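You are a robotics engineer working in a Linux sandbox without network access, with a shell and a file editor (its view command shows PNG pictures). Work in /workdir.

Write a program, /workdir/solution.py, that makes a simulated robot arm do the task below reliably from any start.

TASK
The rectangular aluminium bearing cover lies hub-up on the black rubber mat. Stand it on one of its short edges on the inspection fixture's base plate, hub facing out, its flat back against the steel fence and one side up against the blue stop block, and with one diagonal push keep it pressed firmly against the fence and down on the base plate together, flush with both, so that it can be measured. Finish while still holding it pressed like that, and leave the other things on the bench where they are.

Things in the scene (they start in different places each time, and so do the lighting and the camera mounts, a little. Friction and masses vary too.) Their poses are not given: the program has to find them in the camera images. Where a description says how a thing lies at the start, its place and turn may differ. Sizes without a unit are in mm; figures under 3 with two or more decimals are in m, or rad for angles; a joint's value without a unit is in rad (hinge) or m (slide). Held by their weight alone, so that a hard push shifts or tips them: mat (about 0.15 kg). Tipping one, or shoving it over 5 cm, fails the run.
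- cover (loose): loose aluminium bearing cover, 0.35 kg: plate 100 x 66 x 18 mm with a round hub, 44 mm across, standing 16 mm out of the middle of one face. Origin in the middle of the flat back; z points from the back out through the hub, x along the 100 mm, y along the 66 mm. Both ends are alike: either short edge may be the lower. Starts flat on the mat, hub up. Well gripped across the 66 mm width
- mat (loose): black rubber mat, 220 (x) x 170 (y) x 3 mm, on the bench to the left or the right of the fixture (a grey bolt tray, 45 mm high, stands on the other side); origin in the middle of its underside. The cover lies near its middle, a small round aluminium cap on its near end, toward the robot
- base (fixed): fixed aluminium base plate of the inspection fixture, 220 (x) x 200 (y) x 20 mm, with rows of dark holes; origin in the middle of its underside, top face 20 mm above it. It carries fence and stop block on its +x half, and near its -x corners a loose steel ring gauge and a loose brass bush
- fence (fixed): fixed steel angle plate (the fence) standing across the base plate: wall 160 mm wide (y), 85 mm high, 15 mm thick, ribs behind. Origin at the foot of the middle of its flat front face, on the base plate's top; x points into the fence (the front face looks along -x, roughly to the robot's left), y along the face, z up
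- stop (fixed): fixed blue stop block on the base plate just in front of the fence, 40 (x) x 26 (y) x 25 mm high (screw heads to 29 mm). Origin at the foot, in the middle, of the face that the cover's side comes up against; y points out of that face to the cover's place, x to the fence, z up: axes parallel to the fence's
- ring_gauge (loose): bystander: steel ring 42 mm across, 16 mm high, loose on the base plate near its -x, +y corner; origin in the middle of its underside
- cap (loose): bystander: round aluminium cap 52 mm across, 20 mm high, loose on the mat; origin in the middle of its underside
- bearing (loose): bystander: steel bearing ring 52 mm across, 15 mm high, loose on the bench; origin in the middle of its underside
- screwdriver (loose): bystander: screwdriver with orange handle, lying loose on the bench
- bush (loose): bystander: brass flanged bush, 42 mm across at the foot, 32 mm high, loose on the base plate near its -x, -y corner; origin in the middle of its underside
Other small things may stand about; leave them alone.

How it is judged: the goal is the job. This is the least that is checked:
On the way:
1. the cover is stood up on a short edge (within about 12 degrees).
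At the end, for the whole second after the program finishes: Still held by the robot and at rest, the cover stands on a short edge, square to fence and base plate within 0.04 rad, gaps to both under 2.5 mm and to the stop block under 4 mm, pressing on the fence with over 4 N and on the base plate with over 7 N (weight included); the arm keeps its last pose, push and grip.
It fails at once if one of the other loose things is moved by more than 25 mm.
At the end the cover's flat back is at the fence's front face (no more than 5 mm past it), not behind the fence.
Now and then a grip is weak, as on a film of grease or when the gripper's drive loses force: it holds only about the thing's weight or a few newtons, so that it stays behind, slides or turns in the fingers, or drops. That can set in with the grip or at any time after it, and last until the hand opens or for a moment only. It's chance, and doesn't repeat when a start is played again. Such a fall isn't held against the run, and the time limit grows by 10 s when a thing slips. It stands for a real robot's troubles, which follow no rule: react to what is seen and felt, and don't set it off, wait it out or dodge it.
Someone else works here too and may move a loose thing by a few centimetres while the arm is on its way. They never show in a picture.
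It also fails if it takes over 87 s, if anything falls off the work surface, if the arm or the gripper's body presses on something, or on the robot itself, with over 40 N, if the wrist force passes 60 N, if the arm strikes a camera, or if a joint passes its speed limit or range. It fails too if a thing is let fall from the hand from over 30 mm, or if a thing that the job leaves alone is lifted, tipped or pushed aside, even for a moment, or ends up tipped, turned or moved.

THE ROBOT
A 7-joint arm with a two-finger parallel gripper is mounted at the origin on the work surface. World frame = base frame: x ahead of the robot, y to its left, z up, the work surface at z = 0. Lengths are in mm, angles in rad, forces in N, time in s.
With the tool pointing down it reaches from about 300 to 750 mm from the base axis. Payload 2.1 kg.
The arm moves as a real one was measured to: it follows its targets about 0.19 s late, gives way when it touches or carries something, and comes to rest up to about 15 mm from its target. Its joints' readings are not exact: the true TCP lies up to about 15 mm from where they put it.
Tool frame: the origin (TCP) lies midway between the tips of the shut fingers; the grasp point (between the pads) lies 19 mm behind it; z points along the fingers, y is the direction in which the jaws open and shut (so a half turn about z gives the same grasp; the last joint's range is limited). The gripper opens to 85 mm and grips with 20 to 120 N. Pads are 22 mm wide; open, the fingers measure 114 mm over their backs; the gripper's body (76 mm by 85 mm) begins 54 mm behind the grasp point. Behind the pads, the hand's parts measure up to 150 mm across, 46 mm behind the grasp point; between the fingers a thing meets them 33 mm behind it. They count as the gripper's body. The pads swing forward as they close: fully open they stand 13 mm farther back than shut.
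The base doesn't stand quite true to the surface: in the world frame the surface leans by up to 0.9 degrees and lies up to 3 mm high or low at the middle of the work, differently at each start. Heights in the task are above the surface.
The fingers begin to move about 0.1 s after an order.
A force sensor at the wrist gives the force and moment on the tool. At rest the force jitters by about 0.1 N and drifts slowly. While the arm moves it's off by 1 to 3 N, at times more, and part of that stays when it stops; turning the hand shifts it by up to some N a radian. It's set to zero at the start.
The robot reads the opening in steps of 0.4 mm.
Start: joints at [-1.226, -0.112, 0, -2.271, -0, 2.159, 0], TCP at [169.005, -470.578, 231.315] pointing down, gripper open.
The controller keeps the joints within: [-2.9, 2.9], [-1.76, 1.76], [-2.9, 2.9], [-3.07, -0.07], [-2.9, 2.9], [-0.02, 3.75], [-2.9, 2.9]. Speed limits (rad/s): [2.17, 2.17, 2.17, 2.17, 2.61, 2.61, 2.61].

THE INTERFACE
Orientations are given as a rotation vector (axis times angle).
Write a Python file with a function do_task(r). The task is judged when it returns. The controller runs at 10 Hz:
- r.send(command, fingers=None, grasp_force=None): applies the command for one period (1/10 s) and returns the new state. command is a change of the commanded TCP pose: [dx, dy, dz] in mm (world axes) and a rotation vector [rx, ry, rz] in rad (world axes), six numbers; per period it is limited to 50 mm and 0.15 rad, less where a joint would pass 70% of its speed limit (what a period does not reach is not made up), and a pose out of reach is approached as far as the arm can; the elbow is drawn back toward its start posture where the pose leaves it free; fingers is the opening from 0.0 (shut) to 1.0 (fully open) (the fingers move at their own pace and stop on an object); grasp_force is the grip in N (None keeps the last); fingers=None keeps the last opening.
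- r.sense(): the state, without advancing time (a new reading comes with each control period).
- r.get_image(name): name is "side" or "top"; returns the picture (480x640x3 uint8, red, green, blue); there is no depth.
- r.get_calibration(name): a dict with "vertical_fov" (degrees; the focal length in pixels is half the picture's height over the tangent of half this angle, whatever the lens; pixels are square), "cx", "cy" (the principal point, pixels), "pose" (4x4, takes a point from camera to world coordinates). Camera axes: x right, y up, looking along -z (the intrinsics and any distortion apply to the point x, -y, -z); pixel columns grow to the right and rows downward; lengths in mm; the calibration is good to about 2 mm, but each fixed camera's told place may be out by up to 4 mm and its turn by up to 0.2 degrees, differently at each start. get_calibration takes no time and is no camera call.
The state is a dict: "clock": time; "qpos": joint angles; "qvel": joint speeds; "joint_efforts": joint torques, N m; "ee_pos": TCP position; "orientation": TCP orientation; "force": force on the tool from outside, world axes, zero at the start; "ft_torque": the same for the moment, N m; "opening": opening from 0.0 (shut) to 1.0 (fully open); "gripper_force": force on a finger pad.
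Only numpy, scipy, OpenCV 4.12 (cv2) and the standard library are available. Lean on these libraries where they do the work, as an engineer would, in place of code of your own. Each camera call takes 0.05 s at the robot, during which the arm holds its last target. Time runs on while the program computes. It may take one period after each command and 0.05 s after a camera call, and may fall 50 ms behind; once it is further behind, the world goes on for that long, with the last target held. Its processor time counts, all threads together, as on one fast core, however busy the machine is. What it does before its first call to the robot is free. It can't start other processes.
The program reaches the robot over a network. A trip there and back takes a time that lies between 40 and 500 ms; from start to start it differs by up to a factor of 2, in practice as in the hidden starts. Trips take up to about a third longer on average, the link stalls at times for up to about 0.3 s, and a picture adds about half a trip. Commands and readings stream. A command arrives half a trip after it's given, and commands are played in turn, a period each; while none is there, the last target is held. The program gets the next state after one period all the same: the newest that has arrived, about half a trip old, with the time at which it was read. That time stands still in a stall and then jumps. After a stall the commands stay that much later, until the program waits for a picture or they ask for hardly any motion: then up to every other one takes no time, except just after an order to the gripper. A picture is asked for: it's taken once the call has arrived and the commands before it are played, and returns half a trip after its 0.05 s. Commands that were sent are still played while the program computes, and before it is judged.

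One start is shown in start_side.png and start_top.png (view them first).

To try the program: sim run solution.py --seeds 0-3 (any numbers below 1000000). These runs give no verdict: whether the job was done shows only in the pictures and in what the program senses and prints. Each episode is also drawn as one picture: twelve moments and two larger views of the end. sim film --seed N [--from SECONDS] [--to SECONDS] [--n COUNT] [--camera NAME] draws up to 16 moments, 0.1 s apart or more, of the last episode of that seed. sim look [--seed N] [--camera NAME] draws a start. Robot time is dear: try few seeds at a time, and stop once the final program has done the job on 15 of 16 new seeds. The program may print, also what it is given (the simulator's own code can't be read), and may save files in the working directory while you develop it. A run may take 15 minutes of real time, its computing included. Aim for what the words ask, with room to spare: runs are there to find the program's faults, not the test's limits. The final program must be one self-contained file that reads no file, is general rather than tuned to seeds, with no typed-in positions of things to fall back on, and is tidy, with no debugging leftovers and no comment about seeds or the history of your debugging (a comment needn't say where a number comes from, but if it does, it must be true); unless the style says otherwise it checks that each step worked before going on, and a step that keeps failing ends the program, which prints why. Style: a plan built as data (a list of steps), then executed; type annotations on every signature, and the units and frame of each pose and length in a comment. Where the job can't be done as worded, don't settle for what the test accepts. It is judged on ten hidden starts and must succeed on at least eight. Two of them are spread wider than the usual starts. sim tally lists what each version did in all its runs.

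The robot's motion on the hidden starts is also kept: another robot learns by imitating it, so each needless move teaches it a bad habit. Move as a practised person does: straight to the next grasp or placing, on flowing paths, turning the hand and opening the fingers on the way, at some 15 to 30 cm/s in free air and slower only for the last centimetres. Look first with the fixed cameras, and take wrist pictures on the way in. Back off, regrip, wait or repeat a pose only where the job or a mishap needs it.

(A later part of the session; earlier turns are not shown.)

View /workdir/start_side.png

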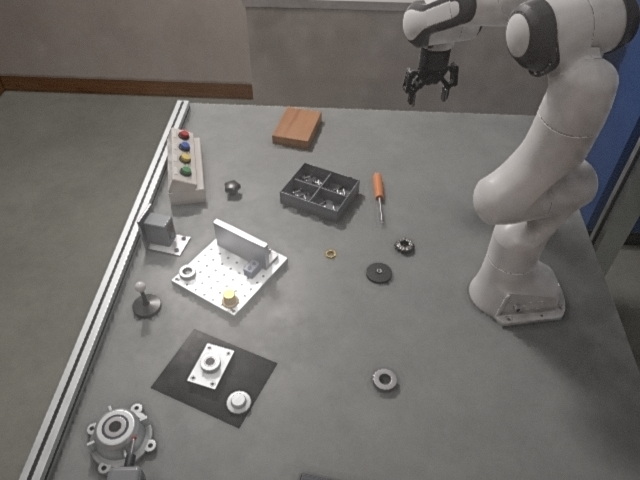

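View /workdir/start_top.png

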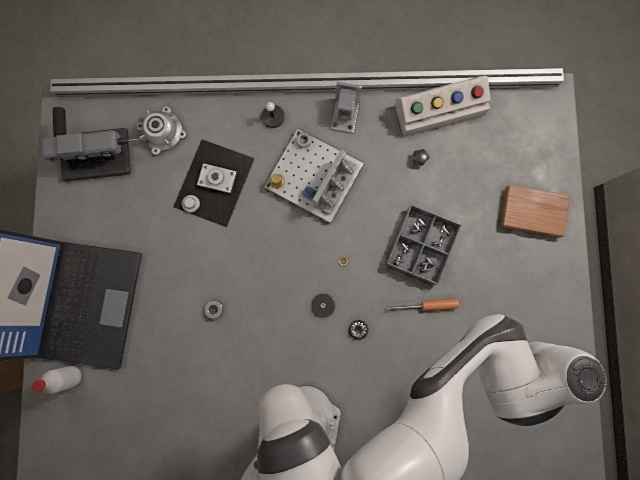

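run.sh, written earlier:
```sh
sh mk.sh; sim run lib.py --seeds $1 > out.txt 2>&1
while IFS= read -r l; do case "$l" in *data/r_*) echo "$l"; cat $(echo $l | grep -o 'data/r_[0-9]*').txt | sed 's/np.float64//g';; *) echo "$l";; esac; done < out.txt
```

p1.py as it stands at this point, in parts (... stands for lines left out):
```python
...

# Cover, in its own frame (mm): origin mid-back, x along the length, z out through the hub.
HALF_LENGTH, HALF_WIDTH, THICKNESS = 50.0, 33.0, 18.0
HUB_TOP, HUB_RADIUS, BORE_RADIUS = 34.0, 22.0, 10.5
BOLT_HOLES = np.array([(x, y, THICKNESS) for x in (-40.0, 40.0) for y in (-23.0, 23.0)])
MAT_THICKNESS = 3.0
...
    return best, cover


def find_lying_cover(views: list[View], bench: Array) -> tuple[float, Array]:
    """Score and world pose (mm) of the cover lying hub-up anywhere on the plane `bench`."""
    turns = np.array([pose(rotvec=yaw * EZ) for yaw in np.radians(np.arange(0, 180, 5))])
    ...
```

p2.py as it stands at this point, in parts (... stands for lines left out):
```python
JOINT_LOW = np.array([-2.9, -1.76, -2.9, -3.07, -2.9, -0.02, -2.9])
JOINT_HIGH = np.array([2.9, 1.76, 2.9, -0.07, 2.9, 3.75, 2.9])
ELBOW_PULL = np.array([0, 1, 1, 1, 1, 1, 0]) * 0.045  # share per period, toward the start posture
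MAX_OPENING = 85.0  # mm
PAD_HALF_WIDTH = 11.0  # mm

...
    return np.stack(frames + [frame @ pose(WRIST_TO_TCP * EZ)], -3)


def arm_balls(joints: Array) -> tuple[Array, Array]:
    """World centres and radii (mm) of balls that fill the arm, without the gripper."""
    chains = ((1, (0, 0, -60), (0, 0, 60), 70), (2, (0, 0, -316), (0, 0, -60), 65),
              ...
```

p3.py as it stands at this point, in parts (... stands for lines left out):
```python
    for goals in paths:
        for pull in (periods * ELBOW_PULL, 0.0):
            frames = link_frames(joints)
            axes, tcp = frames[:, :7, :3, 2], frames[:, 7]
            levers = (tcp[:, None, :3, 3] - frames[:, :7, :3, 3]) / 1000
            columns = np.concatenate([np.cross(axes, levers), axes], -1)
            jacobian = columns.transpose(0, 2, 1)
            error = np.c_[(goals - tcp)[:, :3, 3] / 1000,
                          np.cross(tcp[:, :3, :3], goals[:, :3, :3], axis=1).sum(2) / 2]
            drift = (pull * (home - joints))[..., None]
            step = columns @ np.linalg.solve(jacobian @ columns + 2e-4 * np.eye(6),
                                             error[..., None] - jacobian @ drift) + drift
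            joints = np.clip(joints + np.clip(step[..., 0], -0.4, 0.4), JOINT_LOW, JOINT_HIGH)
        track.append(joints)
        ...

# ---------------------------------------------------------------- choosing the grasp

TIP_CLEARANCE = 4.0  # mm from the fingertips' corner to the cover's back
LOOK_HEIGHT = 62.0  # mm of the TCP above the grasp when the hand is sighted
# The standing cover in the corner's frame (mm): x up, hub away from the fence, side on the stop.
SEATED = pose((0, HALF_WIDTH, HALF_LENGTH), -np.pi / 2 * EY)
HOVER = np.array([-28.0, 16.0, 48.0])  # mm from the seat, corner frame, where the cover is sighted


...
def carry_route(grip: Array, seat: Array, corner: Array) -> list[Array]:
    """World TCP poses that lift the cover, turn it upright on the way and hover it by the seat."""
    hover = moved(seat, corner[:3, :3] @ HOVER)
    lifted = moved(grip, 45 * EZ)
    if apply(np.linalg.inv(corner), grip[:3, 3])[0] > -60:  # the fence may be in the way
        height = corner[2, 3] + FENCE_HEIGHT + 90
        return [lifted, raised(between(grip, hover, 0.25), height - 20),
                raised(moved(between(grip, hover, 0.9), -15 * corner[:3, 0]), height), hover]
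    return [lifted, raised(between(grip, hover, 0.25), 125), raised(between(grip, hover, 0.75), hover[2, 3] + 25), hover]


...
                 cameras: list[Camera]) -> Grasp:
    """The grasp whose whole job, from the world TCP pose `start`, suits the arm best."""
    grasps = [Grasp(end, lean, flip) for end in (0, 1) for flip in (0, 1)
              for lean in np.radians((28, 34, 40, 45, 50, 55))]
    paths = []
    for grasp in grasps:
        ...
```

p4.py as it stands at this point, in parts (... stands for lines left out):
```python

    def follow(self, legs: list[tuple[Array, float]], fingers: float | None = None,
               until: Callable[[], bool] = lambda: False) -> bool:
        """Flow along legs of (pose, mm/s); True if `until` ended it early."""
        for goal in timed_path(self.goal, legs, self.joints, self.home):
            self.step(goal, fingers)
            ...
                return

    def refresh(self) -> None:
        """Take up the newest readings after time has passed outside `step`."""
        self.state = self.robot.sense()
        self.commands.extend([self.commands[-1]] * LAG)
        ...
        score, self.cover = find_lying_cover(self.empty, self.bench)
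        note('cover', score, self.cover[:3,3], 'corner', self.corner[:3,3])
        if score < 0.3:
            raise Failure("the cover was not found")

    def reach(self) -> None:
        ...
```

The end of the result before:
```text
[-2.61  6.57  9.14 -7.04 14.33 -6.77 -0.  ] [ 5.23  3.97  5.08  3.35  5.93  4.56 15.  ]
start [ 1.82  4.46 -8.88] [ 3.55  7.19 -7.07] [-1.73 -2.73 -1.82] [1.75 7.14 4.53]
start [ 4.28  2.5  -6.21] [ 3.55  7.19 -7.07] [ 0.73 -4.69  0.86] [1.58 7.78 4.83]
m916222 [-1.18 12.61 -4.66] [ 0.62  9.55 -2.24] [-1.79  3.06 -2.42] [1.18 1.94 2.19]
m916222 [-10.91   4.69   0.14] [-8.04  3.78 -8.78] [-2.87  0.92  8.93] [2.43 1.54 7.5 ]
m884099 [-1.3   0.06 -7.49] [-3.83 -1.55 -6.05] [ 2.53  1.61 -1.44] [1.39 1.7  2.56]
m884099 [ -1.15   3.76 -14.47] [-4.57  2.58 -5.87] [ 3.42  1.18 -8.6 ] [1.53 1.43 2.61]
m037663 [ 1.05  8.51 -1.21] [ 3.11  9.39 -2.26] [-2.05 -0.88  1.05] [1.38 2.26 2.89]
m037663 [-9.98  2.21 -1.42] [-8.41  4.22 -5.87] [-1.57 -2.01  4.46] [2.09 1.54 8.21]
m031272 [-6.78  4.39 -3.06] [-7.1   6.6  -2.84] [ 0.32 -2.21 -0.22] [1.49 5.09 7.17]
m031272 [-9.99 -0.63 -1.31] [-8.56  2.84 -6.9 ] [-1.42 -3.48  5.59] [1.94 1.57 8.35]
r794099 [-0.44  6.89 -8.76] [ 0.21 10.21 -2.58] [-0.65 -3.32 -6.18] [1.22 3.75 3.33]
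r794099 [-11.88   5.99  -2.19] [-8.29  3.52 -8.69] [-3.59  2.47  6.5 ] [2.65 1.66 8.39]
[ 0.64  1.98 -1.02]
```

```bash
cd /workdir; python3 - <<'E'
s=open('p1.py').read()
a=s.index('def find_lying_cover')
s=s[:a]+'''def find_cover(views: list[View], rests: list[Array], allowed: Callable[[Array], bool]) -> tuple[float, Array]:
    """Score and world pose (mm) of the cover. Each of `rests` is a world pose in which it could
    rest; it is sought shifted and turned from there, at world places that are `allowed`."""
    found = [(0.0, rests[0])]
    for view in views:
        spots = dark_spots(view, 2.0, 0.07)
        for rest in rests:
            upright = abs(rest[2, 2]) < 0.5
            up = rest[:3, 0 if upright else 2]
            level = np.eye(4)
            level[:3] = np.c_[np.cross(rest[:3, 1], up), rest[:3, 1], up, apply(rest, HUB_TOP * EZ)]
            bores = [level @ pose((*bore, 0)) for bore in view.camera.hit(spots, level)]
            bores = [bore for bore in bores if allowed(bore[:3, 3])]
            if not bores:
                continue
            turns = np.array([pose(rotvec=yaw * EZ) for yaw in np.radians(np.arange(0, 360 if upright else 180, 5))])
            covers = (np.array(bores)[:, None] @ turns @ np.linalg.inv(level) @ rest).reshape(-1, 4, 4)
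            cover = covers[cover_score([view], covers, 0.9).argmax()]
            found.append(refine_cover(views, cover, np.array([0, 2, 2, 0.04, 0, 0] if upright else [2, 2, 0, 0, 0, 0.04])))
    return max(found, key=lambda item: item[0])
'''
s=s.replace("HUB_TOP, HUB_RADIUS, BORE_RADIUS = 34.0, 22.0, 10.5","HUB_TOP, BORE_RADIUS = 34.0, 10.5")
open('p1.py','w').write(s)

s=open('p2.py').read()
s=s.replace('''def arm_balls''','''def jacobian(frames: Array) -> Array:
    """TCP motion (m, rad; world axes) per joint angle, shape (..., 6, 7), from `link_frames`."""
    axes = frames[..., :7, :3, 2]
    levers = (frames[..., 7:, :3, 3] - frames[..., :7, :3, 3]) / 1000
    return np.concatenate([np.cross(axes, levers), axes], -1).swapaxes(-1, -2)


def compliance(joints: Array) -> Array:
    """Roughly how far (mm, rad) the TCP gives under a wrench (N, N mm) about it, world axes."""
    motion = jacobian(link_frames(joints))
    stiffness = np.linalg.inv(motion / JOINT_STIFFNESS @ motion.T + 1e-5 * np.eye(6)) + np.diag(TCP_STIFFNESS)
    return np.linalg.inv(stiffness) * np.outer([1000] * 3 + [1] * 3, [1] * 3 + [0.001] * 3)


def arm_balls''')
s=s.replace('''MAX_OPENING =''','''JOINT_ZEROS = np.array([-2.6, 6.6, 9.1, -7.0, 14.3, -6.8, 0.0]) / 1000  # rad, typical true minus read angle
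JOINT_STIFFNESS = np.array([40.0, 30, 50, 25, 35, 25, 10])  # N m/rad, approximate
TCP_STIFFNESS = np.array([400.0] * 3 + [15.0] * 3)  # N/m and N m/rad, approximate
MAX_OPENING =''',1)
open('p2.py','w').write(s)

s=open('p3.py').read()
a=s.index("            axes, tcp = frames");b=s.index("            error = np.c_")
s=s[:a]+"            tcp, motion = frames[:, 7], jacobian(frames)\n"+s[b:]
s=s.replace('''            step = columns @ np.linalg.solve(jacobian @ columns + 2e-4 * np.eye(6),
                                             error[..., None] - jacobian @ drift) + drift''','''            step = motion.mT @ np.linalg.solve(motion @ motion.mT + 2e-4 * np.eye(6),
                                               error[..., None] - motion @ drift) + drift''')
s=s.replace("HOVER = np.array([-28.0, 16.0, 48.0])","HOVER = np.array([-26.0, 17.0, 38.0])").replace("TIP_CLEARANCE = 4.0","TIP_CLEARANCE = 4.5")
s=s.replace("hover[2, 3] + 25)","hover[2, 3] + 35)")
s=s.replace("""    lifted = moved(grip, 45 * EZ)
    if apply(np.linalg.inv(corner), grip[:3, 3])[0] > -60:  # the fence may be in the way
""","""    lifted = moved(grip, 45 * EZ - 12 * grip[:3, 2] * (1, 1, 0))
    if apply(np.linalg.inv(corner), grip[:3, 3])[0] > 5:  # from behind the fence, over it
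""")
s=s.replace("""for lean in np.radians((28, 34, 40, 45, 50, 55))]""","""for lean in np.radians((28, 34, 40, 45, 50, 55)) if cover[2, 0] * (-1) ** end > -0.5]""")
open('p3.py','w').write(s)
E
cat > p4.py <<'E'


# ---------------------------------------------------------------- driving the arm

LAG = 5  # periods from a command to its effect in the readings
GRIP_FORCE = 110.0  # N
SAG_STEP = np.array([8, 8, 8, 0.03, 0.03, 0.03])  # mm and rad, the most believed of one reading


class Arm:
    """Streams TCP goals to the robot. All poses are in the world frame, mm."""

    def __init__(self, robot: Any) -> None:
        self.robot = robot
        self.error = np.zeros(3)  # world shift (mm) from the joints' TCP to the true one
        self.sag = np.zeros(6)  # how far (mm, rad) the arm stays short of its commands
        self.wrenches: deque[Array] = deque(maxlen=3)
        self.take(robot.sense())
        self.home = self.joints
        self.goal = self.tcp
        self.commands = deque([self.reading] * (LAG + 2), maxlen=LAG + 2)

    def take(self, state: dict) -> None:
        self.state = state
        self.joints = np.array(state["qpos"])
        self.reading = pose(state["ee_pos"], state["orientation"])
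        self.calibrated = link_frames(self.joints + JOINT_ZEROS)[-1]
        self.gap = float(np.clip(state["opening"], 0, 1)) * MAX_OPENING  # mm between the pads
        self.wrenches.append(np.r_[state["force"], 1000 * np.array(state["ft_torque"])])

    @property
    def tcp(self) -> Array:
        """Best estimate of the true TCP pose."""
        return moved(self.calibrated, self.error)

    @property
    def wrench(self) -> Array:
        """Smoothed force (N) and moment about the wrist (N mm) on the tool, world axes."""
        return np.mean(self.wrenches, axis=0)

    def correct(self, error: Array) -> None:
        """Adopt a new TCP error (world shift, mm) without moving the arm."""
        self.goal = moved(self.goal, error - self.error)
        self.error = error

    def step(self, goal: Array, fingers: float | None = None, free: bool = True, grip: float | None = None) -> None:
        """One period toward `goal`. While the arm is slow and `free` of contact, its sag is learnt."""
        travel = difference(self.commands[2], self.commands[0])
        if free and np.linalg.norm(travel[:3]) < 22 and np.linalg.norm(travel[3:]) < 0.03:
            surprise = difference(self.commands[1], self.reading) - self.sag
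            # Along the way of travel, sag can't be told from delay.
            surprise[:3] -= travel[:3] * (surprise[:3] @ travel[:3]) / (travel[:3] @ travel[:3] + 9)
            self.sag += 0.2 * np.clip(surprise, -SAG_STEP, SAG_STEP)
        command = moved(goal, self.sag + difference(self.reading, self.tcp))
        change = difference(command, self.commands[-1])
        change /= max(1, np.linalg.norm(change[:3]) / 45, np.linalg.norm(change[3:]) / 0.14)
        self.commands.append(moved(self.commands[-1], change))
        self.goal = goal
        self.take(self.robot.send(change, fingers, grip))
        trace(self)

    def follow(self, legs: list[tuple[Array, float]], fingers: float | None = None,
               until: Callable[[], bool] = lambda: False, free: bool = True) -> bool:
        """Flow along legs of (pose, mm/s); True if `until` ended it early."""
        for goal in timed_path(self.goal, legs, self.joints, self.home):
            self.step(goal, fingers, free)
            if until():
                return True
        return False

    def hold(self, periods: int, fingers: float | None = None, until: Callable[[], bool] = lambda: False,
             free: bool = False, grip: float | None = None) -> bool:
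        """Keep the goal for a while; True if `until` ended it early."""
        for _ in range(periods):
            self.step(self.goal, fingers, free, grip)
            if until():
                return True
        return False

    def come_to_rest(self) -> None:
        """Keep the goal until the arm will have stopped by the time a picture is taken."""
        self.hold(12, free=True, until=lambda: np.linalg.norm(
            jacobian(link_frames(self.joints))[:3] @ self.state["qvel"]) < 0.06)

    def refresh(self) -> None:
        """Take up the newest readings after time has passed outside `step`."""
        self.take(self.robot.sense())
        self.commands.extend([self.commands[-1]] * LAG)


# ---------------------------------------------------------------- the job

COVER_WEIGHT = 3.4  # N
HELD_GAP = (57.0, 69.0)  # mm between the pads, as read, with the cover between them
HAND_MOMENT = 2800.0  # N mm about the wrist from the weight of a level hand with the cover
MIN_COVER_SCORE = 0.3
# Where the fence, the stop and the plate should bear on the cover (corner frame, mm, from the TCP),
# and the directions in which the cover presses on them.
BEARINGS = np.array([(6.0, 0, -17), (-3, -HALF_WIDTH, -36), (-3, 0, -HALF_LENGTH)])
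INWARD = np.array([1.0, -1.0, -1.0])


@dataclass(frozen=True)
class Push:
    forces: tuple[float, float, float]  # N on the fence, the stop and the plate
    force_slack: float  # N
    moment_slack: float  # N mm
    steady: int  # periods for which both must be met


# The fence comes first: a cover already loaded onto the plate would stick there, leaning.
SEATING = (Push((4, 7, 3), 2.2, np.inf, 2), Push((11, 6, 4), 2.5, 230, 2))
PRESSING = Push((18, 5, 18), 2.5, 280, 5)


class Job:
    """What is known of the scene (world poses, mm) and the steps that act on it."""

    def __init__(self, robot: Any) -> None:
        self.robot = robot
        self.cameras = {name: Camera.told(robot.get_calibration(name)) for name in ("top", "side")}
        self.arm = Arm(robot)
        self.start = self.arm.tcp
        self.doubt = np.eye(3)  # covariance (mm^2) of the arm's TCP error

    # -- looking

    def look(self, *names: str) -> list[View]:
        pictures = [self.robot.get_image(name) for name in names]
        self.arm.refresh()
        snap(self, names, pictures)
        return [View(self.cameras[name], picture, arm_mask(self.cameras[name], self.arm.joints))
                for name, picture in zip(names, pictures)]

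    def sight_hand(self, views: list[View], gap: float) -> None:
        arm = self.arm
        error, self.doubt = find_hand_error(views, self.empty, arm.calibrated, gap, arm.error, 5.0)
        arm.correct(error)
        note('hand', error, np.sqrt(np.diag(self.doubt)))

    def survey(self) -> None:
        """Find the fixture and the cover before the arm gets in the way."""
        self.empty = self.look("top", "side")
        self.plate = find_plate(*self.empty)
        self.corner = find_corner(self.empty[0], self.plate)
        on_mat = self.plate @ pose((MAT_THICKNESS - PLATE_HEIGHT) * EZ)
        score, self.cover = find_cover(self.empty, [on_mat], within_reach)
        note('cover', score, self.cover[:3,3], 'corner', self.corner[:3,3])
        if score < MIN_COVER_SCORE:
            raise Failure("the cover was not found")
        self.mat = self.cover

    # -- picking up

    def reach(self) -> None:
        """Bring the open hand over the cover, leaning so that it can later stand it up."""
        arm = self.arm
        self.grasp = choose_grasp(arm.goal, arm.joints, arm.home, self.cover, self.corner, list(self.cameras.values()))
        arm.follow([(tcp, FAST) for tcp in reach_route(arm.goal, self.grasp.on(self.cover))], 1.0)
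        arm.come_to_rest()

    def aim(self) -> None:
        """See where the hand really is, and the cover again in case it has been moved."""
        views = self.look("top", "side")
        self.sight_hand(views, self.arm.gap)
        score, cover = find_cover(views, [self.cover], lambda place: np.linalg.norm(place - self.cover[:3, 3]) < 110)
        if cover[:3, 0] @ self.cover[:3, 0] < 0:
            cover = cover @ pose(rotvec=np.pi * EZ)
        change = difference(cover, self.cover)
        note('cover', score, change)
        if score < MIN_COVER_SCORE:
            if is_upright(self.cover):  # its face is then behind the hand
                return
            raise Failure("the cover is no longer under the hand")
        self.cover = cover
        if np.linalg.norm(change[3:]) > 0.5:
            raise Failure("the cover has been turned too far for the chosen grasp")

    def straddle(self) -> None:
        """Put the open fingers either side of the cover and feel for what its back rests on."""
        arm = self.arm
        grip, normal = self.grasp.on(self.cover), self.cover[:3, 2]
        offset = difference(arm.goal, grip)[:3]
        legs = [(moved(grip, min(22, offset @ normal + 8) * normal), 140.0)]
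        if not is_upright(self.cover) and abs(offset @ grip[:3, 1]) > 14:  # keep clear of the hub
            legs.insert(0, (moved(grip, 48 * normal), 140.0))
        if is_upright(self.cover) and apply(np.linalg.inv(self.corner), self.cover[:3, 3])[0] < -3:
            arm.follow(legs + [(grip, 50.0)])  # it stands free, so there is nothing to feel for
            return
        # The open fingers' corners reach the plane of the cover's back this far beyond the grip.
        depth = TIP_CLEARANCE + (tip_setback(MAX_OPENING) - tip_setback(2 * HALF_WIDTH)) * np.cos(self.grasp.lean)
        legs += [(grip, 70.0), (moved(grip, -(depth + 42) * normal), 30.0)]
        rest = arm.wrench
        if not arm.follow(legs, until=lambda: (arm.wrenches[-1] - rest)[:3] @ normal > 3.5):
            raise Failure("the fingertips felt nothing behind the cover")
        early = difference(arm.tcp, grip)[:3] @ normal + depth
        note('touch', early, difference(arm.tcp, grip), arm.sag)
        if early > 11:
            arm.goal = arm.tcp
            raise Failure("the hand came down on top of something")
        coupling = self.doubt @ normal
        arm.correct(arm.error - early * coupling / (coupling @ normal))
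        note('error', arm.error)
        # Lift the tips clear again; the joints' friction now works the other way.
        arm.sag[:3] += 4.5 * normal
        arm.goal = grip
        arm.hold(LAG)
        arm.hold(15, free=True, until=lambda: difference(arm.tcp, grip)[:3] @ normal > -5.0)

    def close(self) -> None:
        arm = self.arm
        arm.hold(LAG, 0.0, free=True, grip=GRIP_FORCE)
        arm.hold(12, until=lambda: arm.gap < HELD_GAP[1] and arm.state["gripper_force"] > 15)
        held = np.linalg.inv(self.cover) @ difference_pose(arm.tcp, self.grasp.on(self.cover))
        offset = difference(arm.tcp, self.grasp.on(self.cover))
        note('grip', arm.gap, arm.state['gripper_force'], offset[:3] @ self.cover[:3,:3], offset[3:]*100)
        if not self.holding():
            raise Failure("the fingers did not close on the cover's width")

    def holding(self) -> bool:
        return HELD_GAP[0] < self.arm.gap < HELD_GAP[1]

    def check_hold(self) -> None:
        if not self.holding():
            raise Failure("the cover has left the fingers")

    # -- placing

    def seat_pose(self) -> Array:
        """World TCP pose (mm) with the cover seated in the corner."""
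        return self.corner @ SEATED @ self.grasp.tool()

    def from_seat(self) -> Array:
        """How far the TCP is from the seat: mm and rad along the corner's axes."""
        return (difference(self.arm.tcp, self.seat_pose()).reshape(2, 3) @ self.corner[:3, :3]).ravel()

    def carry(self) -> None:
        """Lift the cover, turn it upright on the way and stop just short of the corner."""
        arm = self.arm
        arm.sag += compliance(arm.joints)[:, 2] * COVER_WEIGHT
        if is_upright(self.cover) and np.linalg.norm(self.from_seat()[:3]) < 25:
            legs = [(moved(self.seat_pose(), self.corner[:3, :3] @ (-12, 10, 14)), 80.0)]
        else:
            legs = list(zip(carry_route(arm.goal, self.seat_pose(), self.corner), (150.0, FAST, FAST, 170.0)))
        if arm.follow(legs, until=lambda: not self.holding()):
            arm.goal = moved(arm.goal, difference(arm.commands[-1], arm.commands[-2]))
        arm.come_to_rest()
        self.check_hold()
        self.sight_hand(self.look("top"), 2 * HALF_WIDTH)

    def contact(self) -> Array:
        """Force (N) and moment about the TCP (N mm) from the fixture on the cover, corner's axes."""
        axis = self.arm.tcp[:3, 2]
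        change = self.arm.wrench - self.tare
        moment = (change[3:] - np.cross(WRIST_TO_TCP * axis, change[:3])
                  + HAND_MOMENT * np.cross(axis - self.tare_axis, EZ))
        return (np.array([change[:3], moment]) @ self.corner[:3, :3]).ravel()

    def push(self, push: Push, limit: Array) -> None:
        """Press into the corner and let the hand turn until the cover bears flush. The hand must
        not get further in than `limit` (mm from the seat, corner's axes)."""
        arm, axes = self.arm, self.corner[:3, :3]
        forces = np.diag(-INWARD * push.forces)
        wanted = np.r_[forces.sum(0), np.cross(BEARINGS, forces).sum(0)]
        steady = 0
        for count in range(70):
            excess = self.contact() - wanted
            if count%2==0: note('  ',count, self.contact().round(1), self.from_seat()*[1,1,1,100,100,100])
            slack = np.repeat([push.force_slack, push.moment_slack], 3)
            steady = steady + 1 if (np.abs(excess) < slack).all() else 0
            self.check_hold()
            if ((self.from_seat()[:3] - limit) * INWARD > 0).any():
                raise Slid("the fingers slid along the cover")
            if np.linalg.norm(self.from_seat()[3:]) > 0.3 or np.linalg.norm(arm.wrench[:3]) > 42:
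                break
            if steady >= push.steady:
                return
            excess[3:] -= np.clip(excess[3:], -60, 60)
            change = compliance(arm.joints) @ ((excess * PUSH_GAIN).reshape(2, 3) @ axes.T).ravel()
            change /= max(1, np.linalg.norm(change[:3]) / 4, np.linalg.norm(change[3:]) / 0.012)
            arm.step(moved(arm.goal, change), free=False)
        raise Failure("the cover would not settle flush in the corner")

    def seat(self) -> None:
        """Slide the cover into the corner until it touches stop, fence and plate."""
        arm, axes, seat = self.arm, self.corner[:3, :3], self.seat_pose()
        self.tare, self.tare_axis = arm.wrench, arm.tcp[:3, 2]
        legs = [(moved(seat, axes @ (-8, 9, 11)), 90.0), (moved(seat, axes @ (6, -11, -4)), 45.0)]
        for count, goal in enumerate(timed_path(arm.goal, legs, arm.joints, arm.home)):
            if count == 3:  # the readings still show the arm at rest
                self.tare = arm.wrench
            arm.step(goal, free=min(-self.from_seat()[:3] * INWARD) > 7)
            self.check_hold()
            if np.linalg.norm(self.contact()[:3]) > 10:
                break
        arm.hold(2)
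        for push in SEATING:
            self.push(push, INWARD * (9, 10, 16))
        x, y, z = self.from_seat()[:3]
        note('seated', self.from_seat()*[1,1,1,100,100,100])
        if x > 5.5 or z < -12:
            raise Slid("the cover has slid back between the fingers")
        if x < -14 or abs(y) > 7 or z > 35:
            raise Failure("the cover met the fixture in the wrong place")

    def press(self) -> None:
        """Build up the diagonal push and make sure that the grip carries it."""
        self.push(PRESSING, self.from_seat()[:3] + INWARD * (3.0, 8.0, 3.5))
        note('pressed', self.contact().round(1), self.from_seat()*[1,1,1,100,100,100])

    # -- recovering

    def open_hand(self) -> None:
        arm = self.arm
        arm.hold(20, 1.0, until=lambda: arm.gap > MAX_OPENING - 3)

    def ease_off(self) -> None:
        """Take the load off whatever the hand is pressing on."""
        arm = self.arm
        arm.follow([(arm.tcp, 120.0)], free=False)
        arm.hold(3)

    def let_stand(self) -> None:
        """Release the cover where it stands in the corner, to grip it afresh."""
        self.cover = self.corner @ pose(max(self.from_seat()[1], 0) * EY) @ SEATED
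        self.grasp = Grasp(0, self.grasp.lean, self.grasp.flip)
        self.ease_off()
        self.open_hand()
        self.arm.sag -= compliance(self.arm.joints)[:, 2] * COVER_WEIGHT

    def lay_down(self) -> None:
        """If the cover is still held, but askew, lay it back on the mat and press it flat."""
        arm = self.arm
        self.ease_off()
        if not self.holding():
            return
        spot = Grasp(self.mat_end, self.grasp.lean, self.grasp.flip).on(self.mat)
        route = carry_route(spot, self.seat_pose(), self.corner)[::-1]
        route = [moved(tcp, 20 * EZ) for tcp in route]
        if arm.follow([(tcp, 200.0) for tcp in route], until=lambda: not self.holding()):
            return
        arm.hold(LAG + 2, grip=20.0)
        rest = arm.wrench
        arm.follow([(moved(spot, -45 * EZ), 45.0)], until=lambda: (arm.wrench - rest)[2] > 12, free=False)
        self.ease_off()

    def back_off(self) -> None:
        """Open the hand and lift it off the cover."""
        arm = self.arm
        if self.holding():
            self.open_hand()
        arm.sag[:] = 0
        arm.follow([(look_pose(arm.goal) if arm.goal[2, 3] < 130 else arm.goal, 170.0)], 1.0)
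        arm.come_to_rest()

    def search(self) -> None:
        """Find the cover wherever it has come to rest, drawing the arm aside if it hides it."""
        arm = self.arm
        bench = self.plate @ pose((MAT_THICKNESS / 2 - PLATE_HEIGHT) * EZ)
        rests = [bench, self.plate, bench @ SEATED, self.plate @ SEATED]
        for share in (0.0, 0.6, 1.0):
            if share:
                aside = raised(between(arm.goal, self.start, share), 230)
                arm.follow([(raised(arm.goal, 190), FAST), (aside, FAST)])
                arm.come_to_rest()
            score, self.cover = find_cover(self.look("top", "side"), rests, within_reach)
            note('search', score, self.cover[:3,3], self.cover[:3,2])
            if score > MIN_COVER_SCORE:
                return
        raise Failure("the cover is nowhere to be seen, hub up or standing")


class Slid(Failure):
    """The cover stands in the corner, but the grip on it has given way."""

PUSH_GAIN = np.array([0.17] * 3 + [0.17] * 3)
difference_pose = lambda a,b: a

def within_reach(place: Array) -> bool:
    return bool(250 < np.hypot(*place[:2]) < 850 and place[0] > 100)


def is_upright(cover: Array) -> bool:
    return bool(abs(cover[2, 2]) < 0.5)


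def do_task(r: Any) -> None:
    job = Job(r)
    for step in (job.survey, job.reach, job.aim, job.straddle, job.close, job.carry, job.seat, job.press):
        note('==', step.__name__)
        step()
E
cat >> dev.py <<'E'
def rock(job):
    arm=job.arm;axes=job.corner[:3,:3];base=arm.goal;f0=job.from_seat();out=[]
    for ax in range(3):
        rec=[]
        for a in np.r_[np.linspace(0,.08,7),np.linspace(.08,-.08,14),np.linspace(-.08,0,7),np.zeros(2)]:
            arm.step(moved(base,np.r_[0,0,0,axes[:,ax]*a]),free=False);rec.append((job.from_seat()[3+ax]*100-f0[3+ax]*100,job.contact()[3+ax]))
        note('rock',ax,' '.join('%.1f:%d'%r for r in rec[4:]))
_press=Job.press
def press(self):
    _press(self);self.arm.hold(8);note('held',self.contact().round(1), self.from_seat()*[1,1,1,100,100,100]);self.look('top')
    if ROCK: rock(self)
Job.press=press
ROCK=True
E
sh run.sh 0-2
```

```text
seed 0: stopped at 21.05 s: the program stopped with an error, or used up its computing time (21.05 s, 0.44 s of it while the program computed)
  peaks (forces smoothed over 0.04 s; joint_speed as a share of its limit): {'wrist_N': 14.39, 'joint_speed': 0.46}
  printed:
    Traceback (most recent call last):
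      File "/workdir/lib.py", line 1022, in do_task
        try:_do(r)
            ~~~^^^
      File "/workdir/lib.py", line 1009, in do_task
        step()
        ~~~~^^
      File "/workdir/lib.py", line 916, in seat
        self.push(push, INWARD * (9, 10, 16))
        ~~~~~~~~~^^^^^^^^^^^^^^^^^^^^^^^^^^^^
      File "/workdir/lib.py", line 900, in push
        raise Failure("the cover would not settle flush in the corner")
    program.Failure: the cover would not settle flush in the corner
    data/r_1799214648883675118
0.0 == survey
1.0 cover 0.66 [ 445.84 -286.19    1.9 ] corner [593.32 -52.11  20.19]
1.0 == reach
1.0 plan Grasp(end=0, lean=(0.7853981633974483), flip=0) [7.82 8.74 9.42] [0.66 1.36] 0.49 [-0.96  0.81  0.19 -1.63  0.36  1.78  0.53] [ 0.23  0.92 -0.13 -1.25 -0.47  1.61  2.41]
3.3 == aim
4.3 hand [ 0.15 -0.32 -1.18] [1.1  1.44 2.05]
4.3 cover 0.66 [-0.06 -0.26 -0.    0.    0.    0.  ]
4.3 == straddle
6.1 touch -1.29 [ -0.11  -0.44 -10.38   0.     0.01  -0.01] [ 6.    2.6   2.72  0.01 -0.02 -0.01]
6.1 error [0.05 0.07 0.11]
6.7 == close
7.3 grip 62.67 123.49 [4.95 3.96 1.97] [-0.98 -1.19 -0.09]
7.3 == carry
11.3 hand [-1.55 -0.07 -0.51] [1.99 1.3  4.42]
11.3 == seat
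12.9    0 [ -0.3   0.7   5.2 181.7 117.  -10.2] [-0.13 -0.64  8.75  0.37 -1.3   0.78]
13.1    2 [ -0.9   1.4   5.3 165.1  90.2 -34. ] [ 1.63 -3.2   8.6   0.81 -0.87  0.99]
13.3    4 [ -1.7   2.1   5.3 136.1  30.5  -1.2] [ 1.66 -3.34  8.48  1.03 -0.7   1.07]
13.6    6 [ -2.2   3.2   5.1 -13.7   4.1  95.6] [ 1.71 -3.46  8.54  1.2  -0.74  0.99]
13.7    8 [ -2.8   4.4   4.7 -57.6   4.2 137.8] [ 1.8  -3.59  8.54  1.33 -0.8   0.93]
13.9    10 [ -3.1   5.4   4.1 -49.6   1.6 122.9] [ 1.82 -3.66  8.61  1.45 -0.85  0.88]
13.9    0 [ -3.1   5.4   4.1 -49.6   1.6 122.9] [ 1.82 -3.66  8.61  1.45 -0.85  0.88]
14.1    2 [ -3.3   6.1   3.7   0.   16.  147. ] [ 1.8  -3.77  8.67  1.58 -0.89  0.84]
14.3    4 [ -3.5   6.7   3.4  18.6  53.8 160. ] [ 1.89 -3.83  8.7   1.68 -0.94  0.8 ]
14.5    6 [ -5.    6.6   3.4 126.8   8.9 215. ] [ 1.95 -3.84  8.73  1.65 -0.9   0.8 ]
14.7    8 [ -7.    6.3   3.8 180.8 -36.2 220.9] [ 2.17 -3.78  8.68  1.54 -0.8   0.78]
14.9    10 [ -9.2   6.    4.3 178.2 -71.1 211.3] [ 2.29 -3.67  8.6   1.33 -0.63  0.8 ]
15.1    12 [-11.    5.8   4.8 175.  -89.2 197.5] [ 2.38 -3.58  8.61  1.19 -0.53  0.83]
15.3    14 [ -12.2    5.7    5.   167.4 -105.3  161.7] [ 2.5  -3.57  8.57  1.11 -0.52  0.9 ]
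15.5    16 [ -12.9    5.8    5.   165.8 -128.1  104.4] [ 2.49 -3.57  8.57  1.1  -0.54  0.97]
15.7    18 [ -13.     6.1    4.7  130.9 -128.2   26.5] [ 2.51 -3.56  8.61  1.12 -0.57  1.02]
15.9    20 [ -12.8    6.5    4.1   84.4 -145.   -59. ] [ 2.47 -3.57  8.63  1.15 -0.61  1.09]
16.1    22 [ -12.4    7.     3.6   15.9 -133.6 -152.4] [ 2.46 -3.6   8.61  1.18 -0.65  1.12]
16.3    24 [ -11.9    7.3    3.1   22.9 -122.7 -226. ] [ 2.41 -3.63  8.64  1.24 -0.71  1.17]
16.5    26 [ -11.6    7.4    2.8   48.6 -111.2 -284.8] [ 2.43 -3.64  8.71  1.31 -0.77  1.2 ]
16.8    28 [ -11.5    7.3    2.8   68.5  -98.9 -311.8] [ 2.41 -3.67  8.71  1.35 -0.81  1.23]
16.9    30 [ -11.5    7.3    2.9   59.8 -106.4 -326.9] [ 2.43 -3.69  8.67  1.37 -0.82  1.23]
17.1    32 [ -11.6    7.5    3.    23.6 -109.2 -349.3] [ 2.45 -3.68  8.69  1.4  -0.82  1.22]
17.4    34 [ -11.8    7.4    3.2   11.5 -142.4 -340.1] [ 2.41 -3.69  8.72  1.44 -0.81  1.2 ]
17.5    36 [ -11.8    7.2    3.4    1.5 -111.1 -298.3] [ 2.42 -3.7   8.73  1.45 -0.81  1.19]
17.8    38 [ -11.8    7.1    3.5   -7.2 -112.7 -257.3] [ 2.5  -3.69  8.7   1.47 -0.82  1.17]
17.9    40 [ -12.     7.     3.6   -2.  -128.5 -217.8] [ 2.46 -3.71  8.69  1.49 -0.81  1.16]
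18.1    42 [ -12.     7.     3.7  -15.1 -121.9 -207.8] [ 2.49 -3.71  8.68  1.5  -0.81  1.15]
18.3    44 [ -12.     7.1    3.8  -42.1 -116.1 -243.8] [ 2.47 -3.7   8.74  1.52 -0.82  1.16]
18.6    46 [ -11.9    7.     3.7  -21.3 -114.8 -244.9] [ 2.46 -3.74  8.68  1.53 -0.84  1.17]
18.7    48 [ -11.9    7.     4.   -14.9  -87.4 -258. ] [ 2.42 -3.72  8.74  1.56 -0.87  1.18]
18.9    50 [ -11.9    7.1    4.   -33.5 -101.4 -302.4] [ 2.47 -3.73  8.74  1.57 -0.9   1.18]
19.1    52 [ -11.9    7.1    4.   -32.5  -87.9 -328. ] [ 2.5  -3.71  8.74  1.59 -0.94  1.19]
19.3    54 [ -11.9    7.     3.9  -15.4  -97.  -323. ] [ 2.48 -3.73  8.75  1.6  -0.95  1.19]
19.5    56 [ -12.     7.1    4.   -25.4  -85.4 -324.1] [ 2.52 -3.72  8.75  1.61 -0.97  1.18]
19.8    58 [ -11.9    7.1    4.   -40.3  -93.7 -307.3] [ 2.48 -3.74  8.74  1.62 -0.97  1.17]
19.9    60 [ -12.     7.     3.9  -28.  -102.9 -282.2] [ 2.52 -3.74  8.75  1.63 -0.99  1.17]
20.1    62 [ -11.9    7.1    4.   -34.2  -85.6 -280.2] [ 2.46 -3.74  8.78  1.65 -0.99  1.17]
20.3    64 [ -12.     7.1    4.1  -49.8  -55.4 -280.1] [ 2.5  -3.75  8.74  1.65 -1.    1.17]
20.6    66 [ -12.     7.     4.1  -32.6  -64.9 -268.6] [ 2.48 -3.77  8.78  1.66 -1.02  1.17]
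20.8    68 [ -12.     7.1    4.   -52.8  -75.2 -285.2] [ 2.49 -3.77  8.75  1.67 -1.04  1.18]
20.9 Traceback (most recent call last):
  File "/workdir/lib.py", line 1022, in do_task
    try:_do(r)
        ~~~^^^
  File "/workdir/lib.py", line 1009, in do_task
    step()
    ~~~~^^
  File "/workdir/lib.py", line 916, in seat
    self.push(push, INWARD * (9, 10, 16))
    ~~~~~~~~~^^^^^^^^^^^^^^^^^^^^^^^^^^^^
  File "/workdir/lib.py", line 900, in push
    raise Failure("the cover would not settle flush in the corner")
program.Failure: the cover would not settle flush in the corner

seed 1: ran (32.25 s, 0.44 s of it while the program computed)
  peaks (forces smoothed over 0.04 s; joint_speed as a share of its limit): {'wrist_N': 29.55, 'joint_speed': 0.45}
  printed:
    data/r_1799214661204234650
0.0 == survey
1.1 cover 0.68 [ 509.13 -259.7     1.02] corner [566.72 -50.67  17.54]
1.1 == reach
1.2 plan Grasp(end=0, lean=(0.6981317007977318), flip=0) [6.8  7.11 7.3 ] [0.69 0.69] 0.53 [-0.79  0.91  0.19 -1.4   0.24  1.7   0.53] [ 0.33  0.67 -0.12 -1.75 -0.79  1.93  2.37]
3.8 == aim
4.7 hand [-0.31 -0.02 -3.77] [1.18 1.95 1.99]
4.8 cover 0.68 [ 0.02 -0.09 -0.    0.    0.   -0.  ]
4.8 == straddle
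6.8 touch -4.33 [  0.59   0.92 -13.8    0.     0.01  -0.01] [ 3.19  2.69  2.45  0.01 -0.01 -0.01]
6.8 error [-0.53  2.36  0.56]
7.5 == close
8.1 grip 62.27 124.32 [4.27 2.04 2.66] [-0.54 -0.82 -0.79]
8.1 == carry
12.2 hand [-4.28  2.96 -0.4 ] [1.91 1.58 4.78]
12.2 == seat
13.7    0 [-1.3  0.2  3.3 86.8 38.3 20.6] [-1.96  2.49  4.56 -0.14 -1.36 -0.28]
13.9    2 [-2.3  1.3  5.1 68.2 35.1 31.3] [-1.63  1.64  4.43  0.52 -1.2   0.3 ]
14.2    4 [  -2.8    1.5    5.5 -116.9  109.    51.6] [-1.48  0.82  4.47  0.68 -1.36  0.88]
14.4    6 [  -3.1    1.8    5.5 -120.2  106.7   65.4] [-1.41  0.12  4.47  0.75 -1.53  0.87]
14.6    8 [ -3.6   1.8   5.2 -67.3  49.3 141.3] [-1.46 -1.9   4.42  0.6  -1.64  0.58]
14.8    10 [ -3.7   2.6   4.8 -48.2  78.9 134. ] [-1.45 -3.33  4.47  0.6  -1.67  0.41]
15.0    12 [ -3.9   4.1   4.1 -69.8 120.3  85.1] [-1.35 -3.47  4.54  0.75 -1.71  0.38]
15.2    14 [ -3.8   5.2   3.5  -1.7 116.7  77.6] [-1.33 -3.57  4.6   0.89 -1.74  0.39]
15.2    0 [ -3.8   5.6   3.2  39.6 118.1  85.7] [-1.31 -3.65  4.6   0.92 -1.76  0.39]
15.5    2 [ -3.7   6.7   2.6  88.  103.2  36.4] [-1.3  -3.71  4.7   1.08 -1.79  0.41]
15.7    4 [ -3.6   7.5   2.1 120.5  77.   -1.8] [-1.3  -3.86  4.62  1.12 -1.8   0.44]
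15.9    6 [ -4.5   7.6   2.1 171.5  68.9   4.8] [-1.13 -3.84  4.7   1.12 -1.71  0.44]
16.1    8 [ -6.7   7.1   2.9 214.   52.8  71.6] [-0.93 -3.84  4.67  1.01 -1.59  0.49]
16.2    10 [ -8.8   6.5   3.7 216.9  13.9 135.8] [-0.84 -3.77  4.61  0.88 -1.46  0.56]
16.3 seated [-0.78 -3.78  4.6   0.83 -1.43  0.58]
16.3 == press
16.3    0 [ -9.7   6.3   4.1 198.2  16.7 151.5] [-0.78 -3.78  4.6   0.83 -1.43  0.58]
16.5    2 [-11.3   5.7   4.7 207.4   1.6 209.3] [-0.73 -3.75  4.55  0.7  -1.29  0.65]
16.8    4 [-12.6   5.2   5.1 203.5 -34.6 240.2] [-0.53 -3.71  4.54  0.59 -1.18  0.72]
17.0    6 [-14.2   5.2   6.5 156.2 -43.9 215. ] [-0.39 -3.74  4.39  0.49 -1.19  0.88]
17.2    8 [-16.1   5.5   9.6  75.  -23.8 112.3] [-0.35 -3.78  4.33  0.48 -1.24  1.01]
17.4    10 [-18.    5.9  12.6   1.3 -19.1 -48.6] [-0.22 -3.86  4.24  0.49 -1.29  1.06]
17.5    12 [ -19.4    6.2   15.8  -77.8   -7.3 -246.7] [-0.2  -3.91  4.1   0.47 -1.47  1.14]
17.8    14 [ -20.7    6.4   19.4 -147.3   68.9 -488.1] [-0.15 -3.94  4.03  0.46 -1.79  1.26]
17.9    16 [ -21.5    6.5   21.9 -188.   118.9 -664.8] [-0.12 -3.98  3.96  0.45 -2.05  1.37]
18.2    18 [ -21.5    6.6   23.1 -206.2  129.9 -754.1] [-0.14 -3.97  3.96  0.46 -2.27  1.47]
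18.4    20 [ -21.     6.7   22.9 -231.2  184.3 -784.7] [-0.24 -3.94  3.98  0.47 -2.43  1.55]
18.5    22 [ -20.3    6.9   21.9 -244.8  236.  -777.2] [-0.22 -3.93  4.04  0.48 -2.51  1.58]
18.7    24 [ -19.4    7.4   20.  -294.4  203.6 -717.7] [-0.23 -3.91  4.12  0.53 -2.49  1.48]
18.9    26 [ -18.5    7.9   18.1 -372.1  171.  -601.4] [-0.24 -3.89  4.16  0.56 -2.4   1.31]
19.2    28 [ -17.7    7.8   16.2 -309.   111.1 -417. ] [-0.21 -3.88  4.19  0.53 -2.24  1.14]
19.4    30 [ -16.9    7.2   15.2 -181.3  177.1 -191.9] [-0.23 -3.88  4.17  0.47 -2.15  1.06]
19.5    32 [-16.9   6.7  14.7 -86.1 121.3 -59.9] [-0.22 -3.86  4.2   0.45 -2.1   1.02]
19.8    34 [-17.    5.9  15.2  -6.5 136.2  11.6] [-0.24 -3.83  4.16  0.37 -2.07  1.  ]
19.9    36 [-17.4   5.1  16.3  26.4 135.8   7.1] [-0.26 -3.78  4.12  0.29 -2.06  1.03]
20.1    38 [-17.9   4.3  17.6  68.2 145.6  -9.6] [-0.24 -3.77  4.08  0.26 -2.12  1.04]
20.2 pressed [-18.2   4.1  18.2  65.3 146.7 -49.4] [-0.22 -3.78  4.06  0.25 -2.15  1.05]
21.1 held [ -18.9    3.8   20.3   18.3  202.4 -215.7] [-0.22 -3.76  4.04  0.24 -2.41  1.11]
24.6 rock 0 -0.0:54 0.0:32 0.0:-14 0.2:-181 0.5:-427 1.0:-671 1.3:-835 1.7:-908 1.9:-926 1.8:-899 1.8:-847 1.8:-782 1.5:-635 1.3:-460 0.8:-331 0.3:-231 -0.3:50 -0.6:431 -1.2:777 -1.9:885 -3.0:933 -4.0:937 -4.3:919 -4.3:901 -4.3:880 -4.2:823
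27.6 rock 1 -0.6:324 -0.6:294 -0.5:279 0.4:176 1.1:62 1.7:-49 2.7:-188 3.6:-268 3.9:-325 3.9:-341 3.9:-350 3.9:-358 3.9:-354 3.8:-335 3.1:-265 2.4:-172 1.3:-19 -0.0:181 -0.0:280 -2.2:489 -3.3:596 -4.0:691 -4.7:741 -4.7:755 -4.7:775 -4.7:792
30.6 rock 2 -0.4:484 -0.3:451 -0.2:380 0.1:52 0.4:-355 1.1:-786 2.0:-939 2.9:-970 3.2:-907 3.2:-873 3.2:-845 3.2:-850 3.1:-784 2.7:-686 1.6:-566 0.5:-537 -0.3:-222 -0.7:165 -1.5:575 -2.7:673 -3.1:647 -4.9:693 -5.2:676 -5.2:654 -5.2:624 -5.1:595
seed 2: stopped at 22.45 s: the program stopped with an error, or used up its computing time (22.45 s, 0.39 s of it while the program computed)
  peaks (forces smoothed over 0.04 s; joint_speed as a share of its limit): {'wrist_N': 14.34, 'joint_speed': 0.46}
  printed:
    Traceback (most recent call last):
      File "/workdir/lib.py", line 1022, in do_task
        try:_do(r)
            ~~~^^^
      File "/workdir/lib.py", line 1009, in do_task
        step()
        ~~~~^^
      File "/workdir/lib.py", line 916, in seat
        self.push(push, INWARD * (9, 10, 16))
        ~~~~~~~~~^^^^^^^^^^^^^^^^^^^^^^^^^^^^
      File "/workdir/lib.py", line 900, in push
        raise Failure("the cover would not settle flush in the corner")
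    program.Failure: the cover would not settle flush in the corner
    data/r_1799214652364556659
0.0 == survey
1.0 cover 0.61 [ 416.09 -350.69   -0.36] corner [ 550.81 -136.05   19.25]
1.0 == reach
1.1 plan Grasp(end=0, lean=(0.6981317007977318), flip=0) [ 9.1   9.32 10.11] [0.77 0.84] 0.49 [-0.77  0.95  0.08 -1.29 -0.04  1.53  0.04] [ 0.16  0.78 -0.15 -1.53 -0.6   1.75  2.41]
3.3 == aim
4.3 hand [ 6.    0.26 -2.07] [1.21 2.54 2.54]
4.3 cover 0.51 [ 0.1   0.29  0.   -0.   -0.    0.01]
4.3 == straddle
6.5 touch -5.09 [ -1.72   1.08 -14.55   0.     0.01   0.  ] [-0.    1.83  1.32  0.01 -0.01  0.  ]
6.5 error [5.97 3.53 3.05]
7.2 == close
8.0 grip 62.67 125.11 [3.88 0.07 1.63] [-1.02 -1.29 -0.03]
8.0 == carry
12.4 hand [4.61 1.76 2.38] [2.01 1.55 4.93]
12.4 == seat
14.1    0 [ -1.3   0.9   4.3 167.5  42.8  30.6] [-1.29  0.16  4.78 -0.37 -1.65 -0.29]
14.3    2 [-2.4  1.5  4.8 24.2 -1.7 26.3] [-1.02 -1.94  4.74 -0.14 -1.38  0.55]
14.5    4 [ -2.9   1.9   4.7 -87.  -13.8 -17.2] [-0.92 -1.98  4.77  0.02 -1.41  0.78]
14.7    6 [ -3.2   2.5   4.5 -97.8 -30.  -76.8] [-0.91 -2.12  4.88  0.21 -1.46  0.75]
14.9    8 [ -3.5   3.8   3.9 -47.3 -32.9 -63.3] [-0.81 -2.26  4.9   0.36 -1.52  0.72]
15.1    10 [ -3.6   4.8   3.5  38.8 -40.1 -37.1] [-0.78 -2.37  4.97  0.49 -1.58  0.73]
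15.3    12 [ -3.8   5.9   3.1  68.8 -49.2 -70.7] [-0.79 -2.49  5.02  0.61 -1.63  0.73]
15.3    0 [ -3.8   5.9   3.1  68.8 -49.2 -70.7] [-0.79 -2.49  5.02  0.61 -1.63  0.73]
15.5    2 [  -3.7    6.8    3.    98.6   12.4 -105.5] [-0.8  -2.62  5.02  0.71 -1.67  0.74]
15.7    4 [  -3.8    7.4    2.8  134.6   31.1 -107.5] [-0.78 -2.64  5.11  0.83 -1.7   0.74]
15.9    6 [ -5.1   7.6   3.  116.  -14.3 -80.1] [-0.58 -2.69  5.11  0.91 -1.71  0.69]
16.1    8 [-7.   7.2  3.8 54.3  5.6 22. ] [-0.5  -2.66  5.17  0.99 -1.69  0.63]
16.3    10 [ -9.    6.6   4.4  61.8 -52.1 130.2] [-0.36 -2.63  5.15  0.98 -1.62  0.58]
16.5    12 [-10.8   5.9   5.   98.  -81.5 185.3] [-0.24 -2.67  5.11  0.94 -1.54  0.53]
16.7    14 [ -12.3    5.3    5.3  149.2 -105.8  239.9] [-0.14 -2.61  5.15  0.9  -1.47  0.51]
16.8    16 [ -13.1    5.2    5.3  150.6 -121.1  211.6] [-0.17 -2.61  5.14  0.87 -1.44  0.52]
17.0    18 [ -13.4    5.3    5.   149.8 -146.9  178.2] [-0.13 -2.59  5.15  0.85 -1.41  0.53]
17.3    20 [ -13.3    5.7    4.4  124.9 -136.3   65. ] [-0.15 -2.61  5.16  0.85 -1.44  0.61]
17.5    22 [ -12.8    6.3    3.8   91.7 -127.2  -54.3] [-0.18 -2.61  5.18  0.88 -1.48  0.68]
17.7    24 [ -12.2    7.1    3.1   49.1 -109.6 -200.2] [-0.24 -2.66  5.2   0.92 -1.55  0.76]
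17.9    26 [ -11.6    7.6    2.6   56.  -112.3 -313.5] [-0.23 -2.68  5.24  0.95 -1.6   0.82]
18.1    28 [ -11.2    7.7    2.3  114.1 -104.2 -327.7] [-0.29 -2.73  5.24  0.99 -1.68  0.92]
18.3    30 [ -10.7    7.9    2.1  137.4  -88.1 -325.9] [-0.24 -2.74  5.26  1.04 -1.74  0.98]
18.5    32 [ -10.6    7.8    2.3  134.7  -54.1 -323.9] [-0.28 -2.75  5.26  1.06 -1.77  1.03]
18.6    34 [ -10.8    7.7    2.4  126.7  -85.4 -327.3] [-0.25 -2.72  5.26  1.08 -1.78  1.04]
18.9    36 [ -11.1    7.7    2.8   71.2  -84.9 -347.1] [-0.28 -2.71  5.29  1.12 -1.74  1.  ]
19.0    38 [ -11.5    7.5    3.2   49.7 -102.5 -341.7] [-0.26 -2.76  5.25  1.12 -1.74  0.97]
19.3    40 [ -11.9    7.3    3.8   42.4  -84.2 -331.7] [-0.19 -2.75  5.23  1.17 -1.75  0.92]
19.5    42 [ -12.2    7.2    4.3   -5.7  -82.5 -361.2] [-0.2  -2.75  5.21  1.2  -1.76  0.89]
19.7    44 [ -12.6    7.     4.7   -9.5  -83.3 -338.4] [-0.15 -2.74  5.24  1.22 -1.78  0.87]
19.9    46 [ -12.6    6.9    4.8  -13.7  -66.9 -337.9] [-0.19 -2.75  5.24  1.25 -1.81  0.87]
20.1    48 [ -12.5    7.     4.7  -12.9  -75.7 -340. ] [-0.15 -2.75  5.27  1.27 -1.82  0.85]
20.3    50 [ -12.3    6.9    4.6    9.   -58.4 -305.5] [-0.18 -2.76  5.27  1.28 -1.82  0.84]
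20.5    52 [ -12.1    6.9    4.2    9.2  -88.5 -299. ] [-0.16 -2.77  5.23  1.29 -1.84  0.83]
20.7    54 [ -11.8    7.     3.8   13.2  -95.3 -303.5] [-0.16 -2.76  5.31  1.32 -1.84  0.81]
20.9    56 [ -11.6    6.9    3.6   45.6  -79.2 -271.9] [-0.17 -2.76  5.3   1.33 -1.85  0.8 ]
21.1    58 [ -11.4    7.     3.4   38.3  -77.5 -273. ] [-0.2  -2.78  5.31  1.34 -1.86  0.81]
21.3    60 [ -11.5    6.9    3.4   72.1  -93.9 -250.8] [-0.16 -2.79  5.3   1.35 -1.9   0.81]
21.5    62 [ -11.5    7.1    3.4   49.1  -90.4 -292.3] [-0.16 -2.81  5.3   1.36 -1.94  0.82]
21.7    64 [ -11.3    6.9    3.7   45.6  -47.3 -272.9] [-0.18 -2.78  5.33  1.38 -1.95  0.82]
21.9    66 [ -11.3    6.7    4.2   32.8    0.1 -276.6] [-0.2  -2.79  5.31  1.39 -1.98  0.83]
22.1    68 [ -11.3    6.5    4.4    2.8  -19.1 -295.6] [-0.15 -2.76  5.31  1.41 -2.02  0.81]
22.3 Traceback (most recent call last):
  File "/workdir/lib.py", line 1022, in do_task
    try:_do(r)
        ~~~^^^
  File "/workdir/lib.py", line 1009, in do_task
    step()
    ~~~~^^
  File "/workdir/lib.py", line 916, in seat
    self.push(push, INWARD * (9, 10, 16))
    ~~~~~~~~~^^^^^^^^^^^^^^^^^^^^^^^^^^^^
  File "/workdir/lib.py", line 900, in push
    raise Failure("the cover would not settle flush in the corner")
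program.Failure: the cover would not settle flush in the corner

seed 0 drawn, picture: /workdir/pics/film_20_0.png
seed 1 drawn, picture: /workdir/pics/film_20_1.png
seed 2 drawn, picture: /workdir/pics/film_20_2.png
3 run
```

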